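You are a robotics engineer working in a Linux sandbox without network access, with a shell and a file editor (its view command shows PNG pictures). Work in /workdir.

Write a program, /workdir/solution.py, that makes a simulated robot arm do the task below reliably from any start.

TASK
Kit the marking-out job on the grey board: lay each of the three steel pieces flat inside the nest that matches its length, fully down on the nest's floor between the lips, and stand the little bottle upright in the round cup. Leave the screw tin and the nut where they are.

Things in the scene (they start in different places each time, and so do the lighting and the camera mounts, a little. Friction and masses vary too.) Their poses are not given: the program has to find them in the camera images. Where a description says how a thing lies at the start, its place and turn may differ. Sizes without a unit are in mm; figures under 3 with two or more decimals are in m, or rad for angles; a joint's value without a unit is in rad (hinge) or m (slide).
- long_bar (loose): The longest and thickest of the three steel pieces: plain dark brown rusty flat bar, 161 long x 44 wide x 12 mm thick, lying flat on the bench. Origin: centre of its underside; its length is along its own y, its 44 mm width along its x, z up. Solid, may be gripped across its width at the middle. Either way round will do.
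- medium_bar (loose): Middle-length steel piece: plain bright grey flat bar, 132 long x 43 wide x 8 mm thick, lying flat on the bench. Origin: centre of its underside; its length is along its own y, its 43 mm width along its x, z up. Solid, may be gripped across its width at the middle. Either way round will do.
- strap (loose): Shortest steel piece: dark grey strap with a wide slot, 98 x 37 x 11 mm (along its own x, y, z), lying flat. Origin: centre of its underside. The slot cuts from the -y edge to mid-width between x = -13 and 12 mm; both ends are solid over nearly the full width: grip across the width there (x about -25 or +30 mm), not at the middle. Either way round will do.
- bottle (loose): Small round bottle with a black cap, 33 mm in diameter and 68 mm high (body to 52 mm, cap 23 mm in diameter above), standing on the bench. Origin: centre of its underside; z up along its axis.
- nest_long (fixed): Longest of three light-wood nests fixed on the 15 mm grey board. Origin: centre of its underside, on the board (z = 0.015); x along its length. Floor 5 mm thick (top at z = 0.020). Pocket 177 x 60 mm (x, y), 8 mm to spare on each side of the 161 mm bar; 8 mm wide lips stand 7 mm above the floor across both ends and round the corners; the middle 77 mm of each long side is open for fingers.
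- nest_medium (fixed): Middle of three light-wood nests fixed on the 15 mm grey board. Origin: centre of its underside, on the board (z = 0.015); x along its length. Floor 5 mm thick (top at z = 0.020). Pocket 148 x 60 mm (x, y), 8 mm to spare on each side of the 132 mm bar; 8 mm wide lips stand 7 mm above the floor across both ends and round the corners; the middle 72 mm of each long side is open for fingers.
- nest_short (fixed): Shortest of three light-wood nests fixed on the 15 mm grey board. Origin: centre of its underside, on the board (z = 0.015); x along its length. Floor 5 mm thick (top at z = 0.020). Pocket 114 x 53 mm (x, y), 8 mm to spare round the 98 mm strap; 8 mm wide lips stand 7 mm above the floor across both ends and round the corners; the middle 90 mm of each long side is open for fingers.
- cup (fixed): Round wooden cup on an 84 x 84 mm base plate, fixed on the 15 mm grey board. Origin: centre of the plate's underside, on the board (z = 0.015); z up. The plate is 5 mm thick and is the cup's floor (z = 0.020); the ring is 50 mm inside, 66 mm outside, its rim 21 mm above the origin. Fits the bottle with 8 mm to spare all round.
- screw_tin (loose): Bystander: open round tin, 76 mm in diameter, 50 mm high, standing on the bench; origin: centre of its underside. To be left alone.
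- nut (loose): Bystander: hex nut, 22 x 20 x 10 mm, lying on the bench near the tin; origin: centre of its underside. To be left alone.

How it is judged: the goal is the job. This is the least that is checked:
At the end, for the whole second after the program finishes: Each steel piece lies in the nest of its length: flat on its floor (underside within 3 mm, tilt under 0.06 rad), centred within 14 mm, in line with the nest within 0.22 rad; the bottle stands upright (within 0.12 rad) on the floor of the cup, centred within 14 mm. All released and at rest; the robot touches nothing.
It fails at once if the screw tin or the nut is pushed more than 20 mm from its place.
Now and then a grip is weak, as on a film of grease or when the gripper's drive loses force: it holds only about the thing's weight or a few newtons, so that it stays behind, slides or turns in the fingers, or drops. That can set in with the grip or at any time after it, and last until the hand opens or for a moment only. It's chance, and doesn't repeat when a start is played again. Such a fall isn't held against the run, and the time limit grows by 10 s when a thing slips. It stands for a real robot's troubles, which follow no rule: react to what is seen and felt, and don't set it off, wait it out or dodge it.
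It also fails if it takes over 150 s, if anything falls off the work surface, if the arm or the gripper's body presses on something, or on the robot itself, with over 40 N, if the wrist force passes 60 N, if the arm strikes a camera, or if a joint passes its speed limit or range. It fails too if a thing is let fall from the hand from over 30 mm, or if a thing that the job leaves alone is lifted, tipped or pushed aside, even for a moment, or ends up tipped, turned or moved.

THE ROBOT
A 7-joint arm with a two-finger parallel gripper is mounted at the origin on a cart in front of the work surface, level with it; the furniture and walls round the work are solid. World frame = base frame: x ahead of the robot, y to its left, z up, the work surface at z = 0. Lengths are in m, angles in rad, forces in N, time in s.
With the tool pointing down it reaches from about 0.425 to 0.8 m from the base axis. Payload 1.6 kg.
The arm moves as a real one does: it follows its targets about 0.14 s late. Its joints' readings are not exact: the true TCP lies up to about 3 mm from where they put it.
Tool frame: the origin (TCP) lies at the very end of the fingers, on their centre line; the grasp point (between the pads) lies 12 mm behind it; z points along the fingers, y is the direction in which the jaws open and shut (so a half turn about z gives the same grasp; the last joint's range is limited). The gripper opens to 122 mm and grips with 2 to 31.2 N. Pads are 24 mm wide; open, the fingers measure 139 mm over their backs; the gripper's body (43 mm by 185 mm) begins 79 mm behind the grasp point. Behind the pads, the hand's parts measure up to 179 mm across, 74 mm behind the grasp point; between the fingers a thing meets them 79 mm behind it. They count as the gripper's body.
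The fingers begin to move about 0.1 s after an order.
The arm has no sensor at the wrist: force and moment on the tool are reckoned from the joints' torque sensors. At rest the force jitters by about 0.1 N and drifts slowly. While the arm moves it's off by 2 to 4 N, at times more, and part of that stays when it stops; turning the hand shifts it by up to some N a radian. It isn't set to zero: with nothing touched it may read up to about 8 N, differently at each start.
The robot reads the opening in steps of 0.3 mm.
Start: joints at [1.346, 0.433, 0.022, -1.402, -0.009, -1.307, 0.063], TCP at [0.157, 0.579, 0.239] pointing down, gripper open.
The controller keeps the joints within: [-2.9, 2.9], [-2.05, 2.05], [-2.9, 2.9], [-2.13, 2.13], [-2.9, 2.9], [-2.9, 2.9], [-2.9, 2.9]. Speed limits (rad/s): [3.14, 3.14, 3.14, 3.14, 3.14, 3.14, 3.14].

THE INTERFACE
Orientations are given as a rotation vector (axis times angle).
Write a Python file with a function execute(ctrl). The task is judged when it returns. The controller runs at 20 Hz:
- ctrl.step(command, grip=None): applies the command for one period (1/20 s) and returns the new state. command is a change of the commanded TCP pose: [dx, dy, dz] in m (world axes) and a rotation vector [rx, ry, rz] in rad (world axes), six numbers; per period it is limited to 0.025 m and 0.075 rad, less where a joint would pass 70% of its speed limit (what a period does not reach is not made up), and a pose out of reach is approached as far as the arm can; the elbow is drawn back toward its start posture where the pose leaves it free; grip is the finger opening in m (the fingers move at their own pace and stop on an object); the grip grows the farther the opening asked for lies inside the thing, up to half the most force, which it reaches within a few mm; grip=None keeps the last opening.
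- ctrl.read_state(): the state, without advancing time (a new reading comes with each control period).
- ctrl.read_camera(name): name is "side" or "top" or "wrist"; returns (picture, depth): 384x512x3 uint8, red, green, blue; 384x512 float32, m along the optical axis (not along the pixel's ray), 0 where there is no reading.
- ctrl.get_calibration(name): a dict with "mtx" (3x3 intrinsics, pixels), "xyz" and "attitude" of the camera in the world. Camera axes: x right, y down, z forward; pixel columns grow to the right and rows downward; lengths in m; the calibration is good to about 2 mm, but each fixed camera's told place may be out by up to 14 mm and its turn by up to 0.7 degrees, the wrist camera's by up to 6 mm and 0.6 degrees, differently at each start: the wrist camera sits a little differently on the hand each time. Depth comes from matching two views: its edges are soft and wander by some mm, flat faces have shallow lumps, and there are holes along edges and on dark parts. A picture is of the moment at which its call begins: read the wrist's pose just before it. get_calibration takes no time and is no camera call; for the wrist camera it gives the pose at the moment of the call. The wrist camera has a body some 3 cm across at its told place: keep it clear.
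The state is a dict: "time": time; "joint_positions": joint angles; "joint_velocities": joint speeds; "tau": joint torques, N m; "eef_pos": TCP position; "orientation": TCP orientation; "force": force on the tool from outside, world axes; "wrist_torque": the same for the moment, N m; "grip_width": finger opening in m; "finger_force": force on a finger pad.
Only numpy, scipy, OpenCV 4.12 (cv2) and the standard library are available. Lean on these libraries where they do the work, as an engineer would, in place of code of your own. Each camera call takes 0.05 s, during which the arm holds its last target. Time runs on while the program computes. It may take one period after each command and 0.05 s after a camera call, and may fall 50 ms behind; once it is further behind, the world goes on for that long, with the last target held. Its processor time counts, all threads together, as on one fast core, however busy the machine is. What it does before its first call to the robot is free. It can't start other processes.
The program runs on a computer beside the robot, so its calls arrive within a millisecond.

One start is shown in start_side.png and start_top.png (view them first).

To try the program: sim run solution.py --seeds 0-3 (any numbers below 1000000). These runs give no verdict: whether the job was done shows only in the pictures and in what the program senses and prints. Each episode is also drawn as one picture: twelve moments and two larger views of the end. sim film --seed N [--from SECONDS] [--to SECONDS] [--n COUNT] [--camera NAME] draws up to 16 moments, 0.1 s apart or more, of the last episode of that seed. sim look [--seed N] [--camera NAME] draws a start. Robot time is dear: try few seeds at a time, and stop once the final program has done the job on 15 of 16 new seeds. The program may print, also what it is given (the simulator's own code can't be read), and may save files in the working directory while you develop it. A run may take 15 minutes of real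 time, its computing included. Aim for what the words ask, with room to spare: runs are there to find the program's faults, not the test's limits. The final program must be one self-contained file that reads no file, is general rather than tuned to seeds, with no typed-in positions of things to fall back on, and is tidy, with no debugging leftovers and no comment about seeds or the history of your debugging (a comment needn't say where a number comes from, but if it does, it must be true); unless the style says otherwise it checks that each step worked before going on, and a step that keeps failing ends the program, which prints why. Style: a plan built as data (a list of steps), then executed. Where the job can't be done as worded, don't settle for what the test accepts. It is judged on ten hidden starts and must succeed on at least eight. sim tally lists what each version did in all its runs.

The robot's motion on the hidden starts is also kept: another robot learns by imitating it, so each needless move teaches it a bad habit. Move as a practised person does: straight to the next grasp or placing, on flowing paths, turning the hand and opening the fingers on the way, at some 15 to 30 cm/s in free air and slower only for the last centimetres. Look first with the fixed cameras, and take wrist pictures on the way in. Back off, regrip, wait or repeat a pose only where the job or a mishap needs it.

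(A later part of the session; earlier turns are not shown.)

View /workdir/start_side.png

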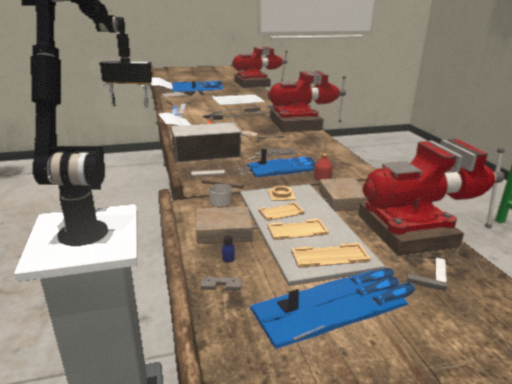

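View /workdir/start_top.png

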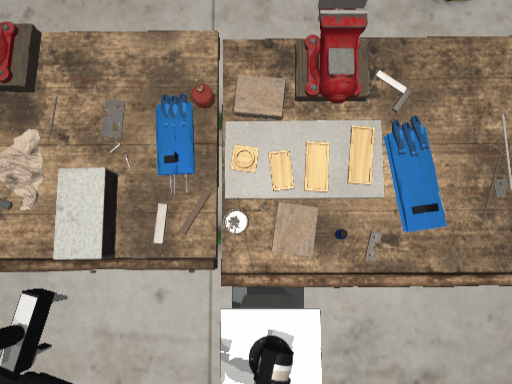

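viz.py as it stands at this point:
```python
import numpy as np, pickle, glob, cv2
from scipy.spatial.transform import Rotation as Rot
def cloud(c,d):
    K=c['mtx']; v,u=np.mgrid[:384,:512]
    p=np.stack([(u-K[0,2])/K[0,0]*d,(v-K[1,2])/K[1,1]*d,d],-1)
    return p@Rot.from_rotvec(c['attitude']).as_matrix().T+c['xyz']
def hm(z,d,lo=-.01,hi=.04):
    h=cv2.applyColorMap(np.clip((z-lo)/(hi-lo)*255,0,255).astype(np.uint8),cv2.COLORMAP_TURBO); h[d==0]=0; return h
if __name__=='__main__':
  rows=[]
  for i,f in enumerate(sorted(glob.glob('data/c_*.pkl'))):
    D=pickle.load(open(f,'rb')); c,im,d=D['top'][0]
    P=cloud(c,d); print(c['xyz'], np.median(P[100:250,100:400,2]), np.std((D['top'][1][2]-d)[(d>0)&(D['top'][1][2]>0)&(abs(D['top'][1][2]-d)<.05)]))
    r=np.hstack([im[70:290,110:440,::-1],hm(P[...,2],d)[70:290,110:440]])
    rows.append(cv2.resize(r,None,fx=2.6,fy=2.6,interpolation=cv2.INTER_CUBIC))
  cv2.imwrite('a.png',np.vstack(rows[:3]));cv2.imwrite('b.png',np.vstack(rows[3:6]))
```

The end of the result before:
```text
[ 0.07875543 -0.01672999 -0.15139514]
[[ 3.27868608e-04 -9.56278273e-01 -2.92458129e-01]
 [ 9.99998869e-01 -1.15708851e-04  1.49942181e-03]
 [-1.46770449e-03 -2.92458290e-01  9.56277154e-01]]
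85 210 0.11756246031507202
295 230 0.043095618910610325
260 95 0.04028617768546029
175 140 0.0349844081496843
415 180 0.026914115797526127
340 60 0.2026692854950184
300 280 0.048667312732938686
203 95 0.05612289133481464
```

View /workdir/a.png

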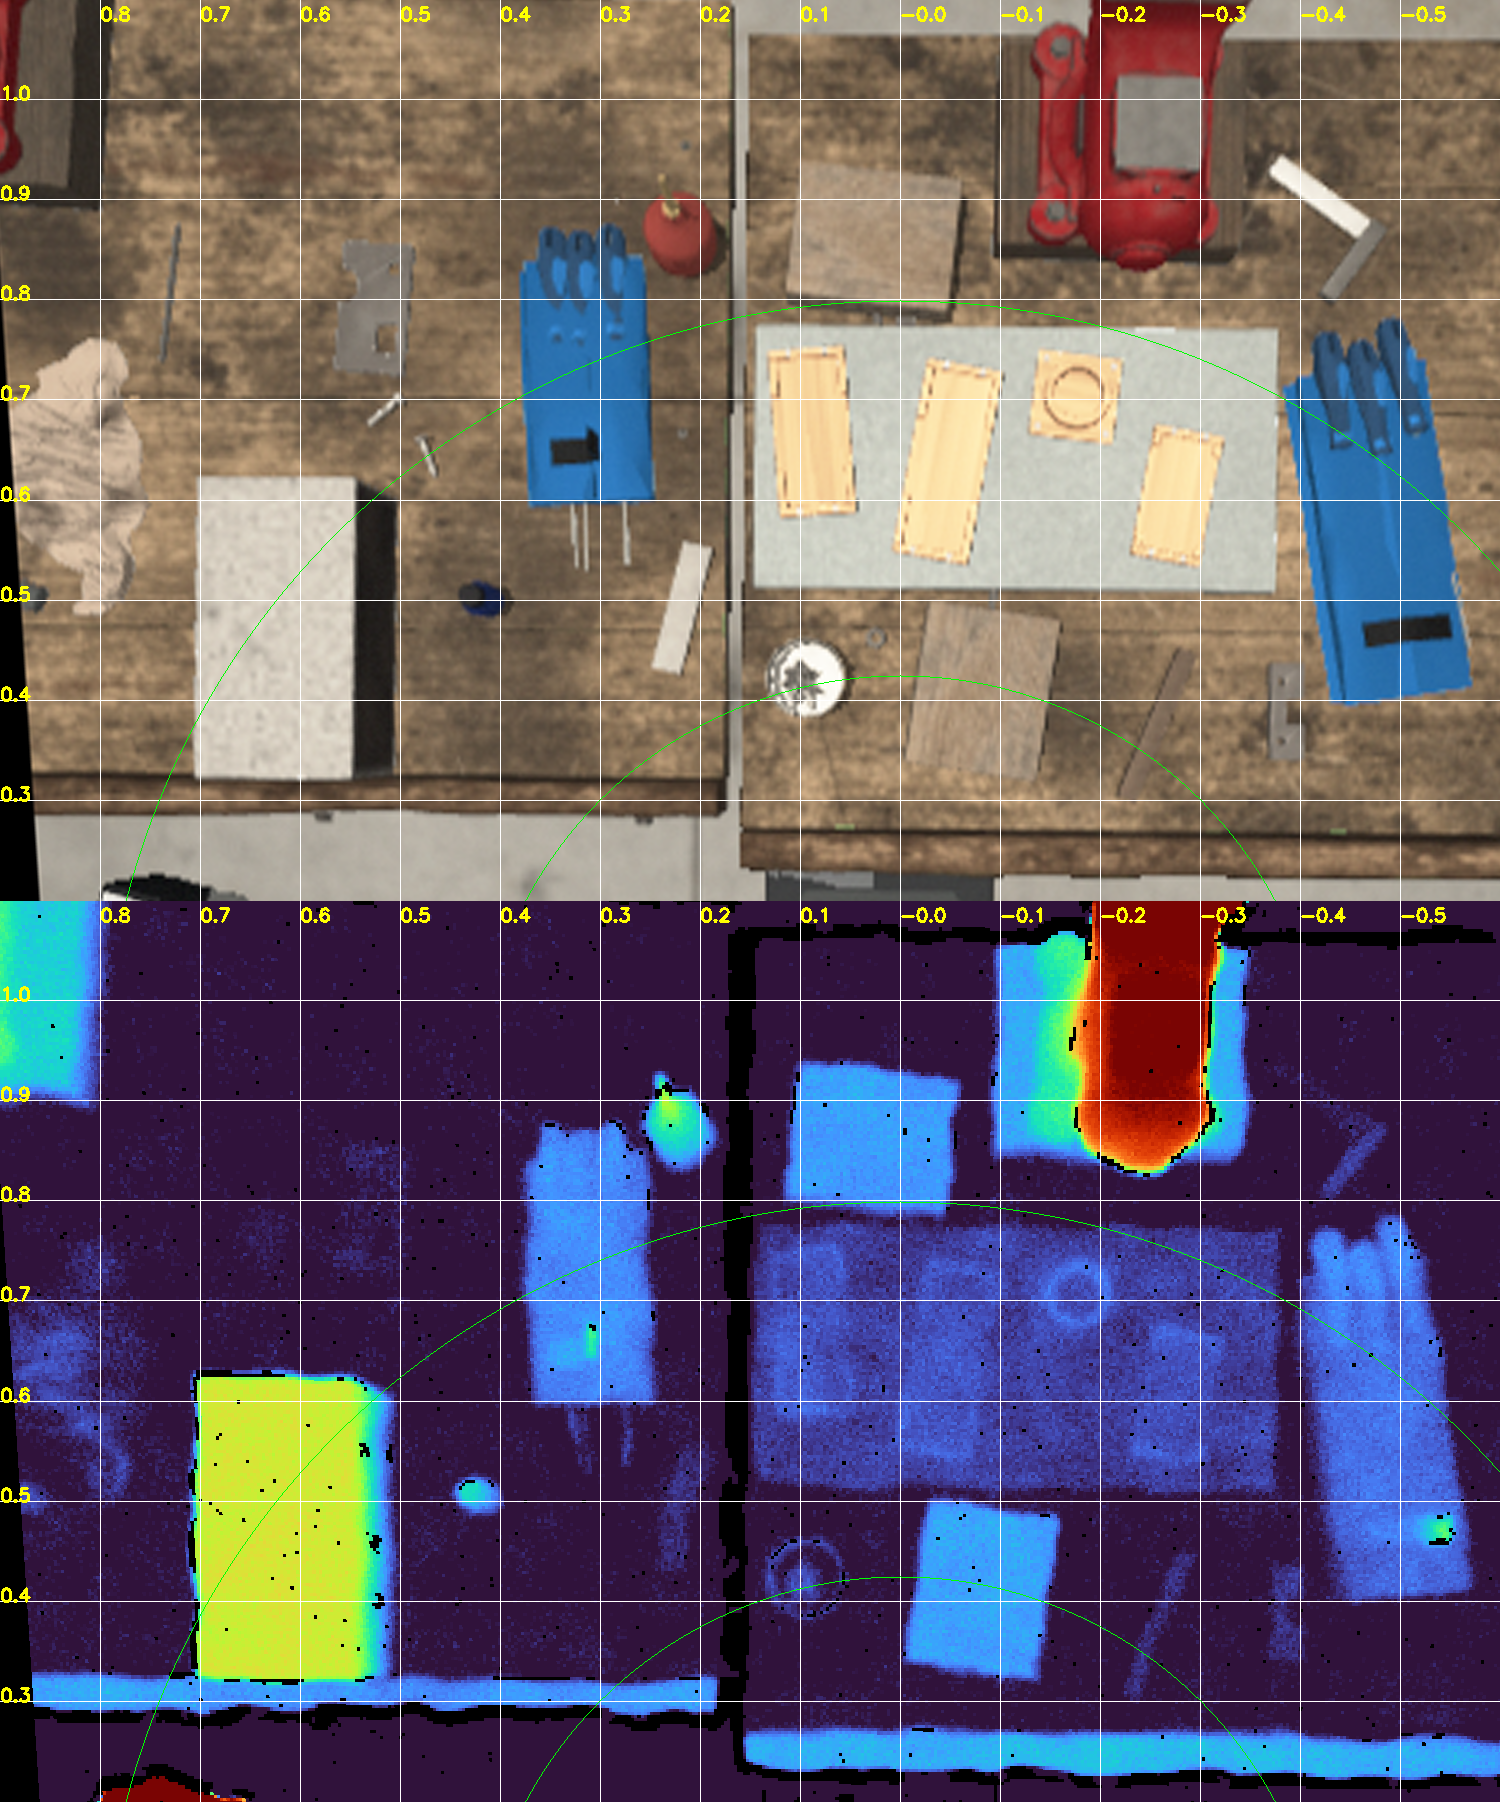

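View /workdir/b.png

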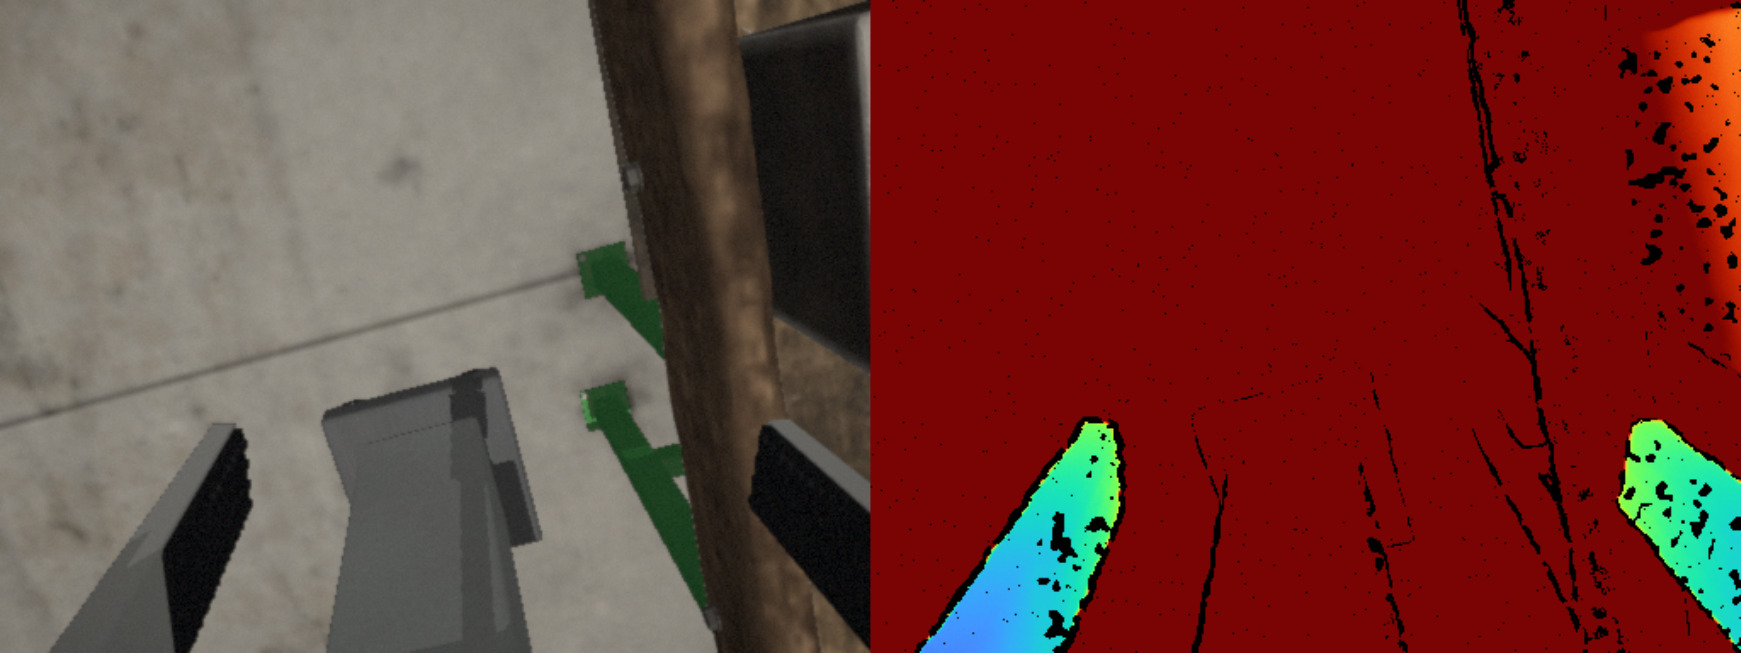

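```bash
cd /workdir; cat > ex.py <<'E'
import numpy as np, pickle
from scipy.spatial.transform import Rotation as Rot
def down(y): return Rot.from_euler('z',y)*Rot.from_euler('x',np.pi)
def execute(ctrl):
    s=ctrl.read_state(); log=[]; pics=[]
    P=s['eef_pos'].copy(); R=Rot.from_rotvec(s['orientation'])
    def step(p,r,g=None):
        nonlocal P,R
        s=ctrl.step(np.r_[p-P,(r*R.inv()).as_rotvec()],g); P,R=p,r; log.append((P,R.as_rotvec(),g,s)); return s
    def wait(n,g=None):
        for _ in range(n): s=step(P,R,g)
        return s
    def move(p,y,g=None,w=8):
        p0,r0=P,R; p=np.array(p,float); rv=(down(y)*r0.inv()).as_rotvec()
        n=int(max(np.linalg.norm(p-p0)/.18,np.linalg.norm(rv)/.7,.5)*20)
        for i in range(1,n+1):
            t=i/n;t=t*t*(3-2*t); step(p0+t*(p-p0),Rot.from_rotvec(rv*t)*r0,g)
        s=wait(w)
        print(np.round(p,3),'err mm',np.round((s['eef_pos']-p)*1e3,1),'rot',np.round((Rot.from_rotvec(s['orientation'])*R.inv()).as_rotvec(),3),'q',np.round(s['joint_positions'],2),'F',np.round(s['force'],1))
    def pic(tag):
        s=ctrl.read_state(); c=ctrl.get_calibration('wrist'); pics.append((tag,s,c)+tuple(ctrl.read_camera('wrist')))
    wait(10); pic('start')
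    for name,(x,y,yaw),n in [('bottle',(.50,.405,0.),(.70,-.175,-.25)),('medium',(.49,.218,-.24),(.67,.09,.07)),('long',(.375,-.255,-.38),(.64,-.048,-.17)),('strap',(.39,-.383,0.),(.605,-.277,-.19))]:
        move([x,y,.2 if name=='bottle' else .14],yaw,.08)
        pic(name)
        move([x,y,.10 if name=='bottle' else .07],yaw); pic(name)
        if name=='bottle': move([x,y,.16],yaw)
    for n in [(.605,-.277,-.19),(.70,-.175,-.25),(.64,-.048,-.17),(.67,.09,.07)]:
        move([n[0],n[1],.10],n[2]); pic('nest')
    wait(15,0.); pic('closed'); wait(15,.04); pic('40')
    pickle.dump((log,pics),open('/workdir/data/ex.pkl','wb'))
E
sim run ex.py --seeds 0; cat > v3.py <<'E'
from viz import *
log,pics=pickle.load(open('data/ex.pkl','rb'))
T=[]
for tag,s,c,im,d in pics:
    T.append(np.hstack([im[...,::-1],hm(cloud(c,d)[...,2],d)]))
    R=Rot.from_rotvec(s['orientation']).as_matrix()
    print(tag,R.T@(c['xyz']-s['eef_pos']),Rot.from_matrix(R.T@Rot.from_rotvec(c['attitude']).as_matrix()).as_rotvec(),s['grip_width'])
cv2.imwrite('a.png',np.vstack([np.hstack(T[i:i+2]) for i in (1,3,5,7)]))
cv2.imwrite('b.png',np.vstack([np.hstack(T[i:i+2]) for i in (9,11,13)]))
for l in log[:50:2]: print(l[0].round(4),l[3]['time'],l[3]['eef_pos'].round(4),l[3]['grip_width'],l[3]['force'].round(1))
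for l in log[-32:]: print(l[2],l[3]['grip_width'],l[3]['finger_force'])
E
python3 v3.py
```

View /workdir/a.png

View /workdir/b.png

```text
seed 0: ran (22.0 s)
  peaks (forces smoothed over 0.04 s; joint_speed as a share of its limit): {'wrist_N': 2.88, 'joint_speed': 0.29}
  printed:
    [0.5   0.405 0.2  ] err mm [3.3 2.8 8.9] rot [-0.007 -0.016  0.003] q [ 0.85  0.58 -0.18 -1.27  0.09 -1.29  0.67] F [ 7.6 -0.3 -5.4]
    [0.5   0.405 0.1  ] err mm [ 3.5  1.8 11.1] rot [-0.006 -0.017  0.002] q [ 0.81  0.64 -0.12 -1.42  0.06 -1.08  0.69] F [ 5.5 -0.1 -4.9]
    [0.5   0.405 0.16 ] err mm [2.9 1.3 8.5] rot [-0.008 -0.015  0.002] q [ 0.78  0.58 -0.08 -1.35  0.03 -1.2   0.71] F [ 5.2 -0.3 -5.4]
    [0.49  0.218 0.14 ] err mm [ 3.3  1.6 10. ] rot [-0.01  -0.014  0.002] q [ 0.6   0.41 -0.15 -1.69  0.05 -1.04  0.67] F [ 6.9 -0.  -5.8]
    [0.49  0.218 0.07 ] err mm [ 3.5  1.9 11. ] rot [-0.009 -0.016  0.003] q [ 0.57  0.49 -0.12 -1.77  0.05 -0.88  0.68] F [ 6.  -0.8 -4.9]
    [ 0.375 -0.255  0.14 ] err mm [3.2 2.  9.4] rot [-0.012 -0.012  0.004] q [-0.26  0.29 -0.31 -1.89  0.1  -0.96 -0.24] F [ 6.3 -1.9 -3.7]
    [ 0.375 -0.255  0.07 ] err mm [ 3.9  1.2 10.5] rot [-0.013 -0.014  0.002] q [-0.3   0.38 -0.27 -1.97  0.14 -0.79 -0.27] F [ 4.2 -2.3 -6.4]
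    [ 0.39  -0.383  0.14 ] err mm [2.9 2.5 8.3] rot [-0.005 -0.015  0.004] q [-0.61  0.42 -0.14 -1.67  0.07 -1.04 -0.78] F [ 6.3  1.  -4.5]
    [ 0.39  -0.383  0.07 ] err mm [ 3.8  1.3 10.5] rot [-0.007 -0.018  0.003] q [-0.64  0.5  -0.1  -1.75  0.07 -0.88 -0.78] F [ 4.1 -0.4 -4.3]
    [ 0.605 -0.277  0.1  ] err mm [2.9 3.4 9.2] rot [-0.009 -0.012  0.005] q [-0.35  0.66 -0.04 -1.37  0.02 -1.1  -0.2 ] F [ 5.2 -1.7 -4.4]
    [ 0.7   -0.175  0.1  ] err mm [ 1.6 -0.3  9.9] rot [-0.011 -0.011 -0.001] q [-0.2   0.76  0.01 -1.18 -0.02 -1.19  0.07] F [ 5.3 -0.6 -4.5]
    [ 0.64  -0.048  0.1  ] err mm [3.5 1.8 9. ] rot [-0.009 -0.014  0.003] q [-0.03  0.61  0.01 -1.45 -0.02 -1.06  0.16] F [ 4.3 -2.3 -7.5]
    [0.67 0.09 0.1 ] err mm [3.  0.1 9.7] rot [-0.006 -0.015  0.001] q [ 0.13  0.66  0.09 -1.35 -0.07 -1.11  0.16] F [ 6.5 -0.4 -5.6]
seed 0 drawn, picture: /workdir/pics/film_7_0.png
1 run
start [ 0.07868848 -0.01671897 -0.15112911] [-0.23465586 -0.2325418   1.55813766] 0.121858
bottle [ 0.07868753 -0.01671198 -0.15110298] [-0.2347421  -0.23251795  1.5580978 ] 0.080069
bottle [ 0.07868575 -0.01670887 -0.15111515] [-0.23472756 -0.23256629  1.55809931] 0.080069
medium [ 0.07867985 -0.0167175  -0.15114287] [-0.23470375 -0.23253949  1.55809704] 0.080069
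medium [ 0.07869659 -0.0167216  -0.15113633] [-0.23467787 -0.23252587  1.55809947] 0.080069
long [ 0.07867853 -0.01669409 -0.15111765] [-0.23475797 -0.23253167  1.55813263] 0.080069
long [ 0.07868841 -0.01672402 -0.15114009] [-0.23470633 -0.23252673  1.55809691] 0.080069
strap [ 0.07870039 -0.01671596 -0.15116544] [-0.23468009 -0.23246095  1.55810578] 0.080069
strap [ 0.07871417 -0.01674094 -0.15111625] [-0.23468516 -0.23251356  1.55808849] 0.080069
nest [ 0.07867768 -0.01669889 -0.1511033 ] [-0.23473209 -0.23257817  1.55811822] 0.080069
nest [ 0.07866774 -0.01670262 -0.15110501] [-0.23477365 -0.23258455  1.55813587] 0.080069
nest [ 0.07868926 -0.01670006 -0.151137  ] [-0.23468647 -0.23253347  1.55814607] 0.080069
nest [ 0.07868079 -0.01672382 -0.15112477] [-0.23466603 -0.23255943  1.55809957] 0.080069
closed [ 0.07869059 -0.01672622 -0.15111892] [-0.23470882 -0.23254427  1.55814713] 0.000319
40 [ 0.07869195 -0.0166981  -0.15115417] [-0.2346897  -0.23246913  1.55813974] 0.039875
[0.1537 0.5775 0.2287] 0.05 [0.1542 0.5783 0.2307] 0.121858 [ 3.8  3.5 -3.3]
[0.1537 0.5775 0.2287] 0.15 [0.1538 0.5776 0.2288] 0.121858 [ 3.2  3.3 -5.8]
[0.1537 0.5775 0.2287] 0.25 [0.1541 0.5781 0.2302] 0.121858 [ 2.9  3.  -4.1]
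[0.1537 0.5775 0.2287] 0.35 [0.1541 0.5782 0.2304] 0.121858 [ 2.7  2.3 -3.5]
[0.1537 0.5775 0.2287] 0.45 [0.1538 0.5777 0.229 ] 0.121858 [ 2.8  1.8 -5.5]
[0.1543 0.5772 0.2287] 0.6 [0.1539 0.5778 0.2291] 0.121858 [ 2.9  2.2 -6.4]
[0.1586 0.5751 0.2283] 0.7 [0.1541 0.5781 0.2302] 0.117711 [ 2.8  2.5 -4.6]
[0.1667 0.5711 0.2276] 0.8 [0.1554 0.5775 0.2304] 0.100804 [ 3.1  3.7 -4.5]
[0.1783 0.5653 0.2267] 0.9 [0.1604 0.5759 0.2314] 0.083897 [ 2.8  3.9 -5. ]
[0.1929 0.558  0.2255] 1.0 [0.1751 0.5704 0.2335] 0.080388 [ 4.1  4.1 -5.1]
[0.2101 0.5494 0.224 ] 1.1 [0.1902 0.5631 0.234 ] 0.080069 [ 3.4  3.8 -4.8]
[0.2296 0.5397 0.2224] 1.2 [0.2073 0.5546 0.2336] 0.080069 [ 4.3  4.9 -5.1]
[0.2508 0.5292 0.2207] 1.3 [0.2265 0.5449 0.2326] 0.080069 [ 3.2  3.2 -3. ]
[0.2733 0.5179 0.2188] 1.4 [0.2473 0.5344 0.2319] 0.080069 [ 3.8  5.4 -5.9]
[0.2968 0.5062 0.2169] 1.5 [0.2694 0.5233 0.2324] 0.080069 [ 4.3  4.7 -5.2]
[0.3208 0.4943 0.2149] 1.6 [0.2922 0.5108 0.2324] 0.080069 [ 4.7  4.9 -5. ]
[0.345  0.4822 0.2129] 1.7 [0.3148 0.4968 0.2289] 0.080069 [ 4.2  3.2 -5.5]
[0.3688 0.4704 0.2109] 1.8 [0.3374 0.483  0.2268] 0.080069 [ 5.8  1.9 -5.5]
[0.3919 0.4589 0.209 ] 1.9 [0.3611 0.4714 0.2249] 0.080069 [ 6.3  2.3 -5.5]
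[0.4138 0.448  0.2071] 2.0 [0.3845 0.4602 0.223 ] 0.080069 [ 6.2  3.3 -6.3]
[0.4342 0.4378 0.2055] 2.1 [0.4067 0.4491 0.2212] 0.080069 [ 5.   2.  -6.6]
[0.4525 0.4286 0.2039] 2.2 [0.4278 0.4384 0.2195] 0.080069 [ 5.4  2.8 -5.7]
[0.4685 0.4207 0.2026] 2.3 [0.4477 0.4278 0.2179] 0.080069 [ 4.   2.7 -5. ]
[0.4817 0.4141 0.2015] 2.4 [0.4663 0.4172 0.2165] 0.080069 [ 5.2  1.3 -6.6]
[0.4916 0.4092 0.2007] 2.5 [0.4814 0.4096 0.2155] 0.080069 [ 6.5 -0.6 -6.2]
None 0.080069 0.0
None 0.080069 0.0
0.0 0.080069 0.0
0.0 0.080069 0.0
0.0 0.075603 0.0
0.0 0.067947 0.0
0.0 0.058696 0.0
0.0 0.049126 0.0
0.0 0.039556 0.0
0.0 0.029667 0.0
0.0 0.019778 0.0
0.0 0.010208 0.0
0.0 0.003509 0.0
0.0 0.001276 0.0
0.0 0.000319 0.0
0.0 0.000319 0.0
0.0 0.000319 0.0
0.04 0.000319 0.0
0.04 0.000319 0.0
0.04 0.004785 0.0
0.04 0.012441 0.0
0.04 0.021692 0.0
0.04 0.031262 0.0
0.04 0.037004 0.0
0.04 0.038918 0.0
0.04 0.039556 0.0
0.04 0.039875 0.0
0.04 0.039875 0.0
0.04 0.039875 0.0
0.04 0.039875 0.0
0.04 0.039875 0.0
0.04 0.039875 0.0
```

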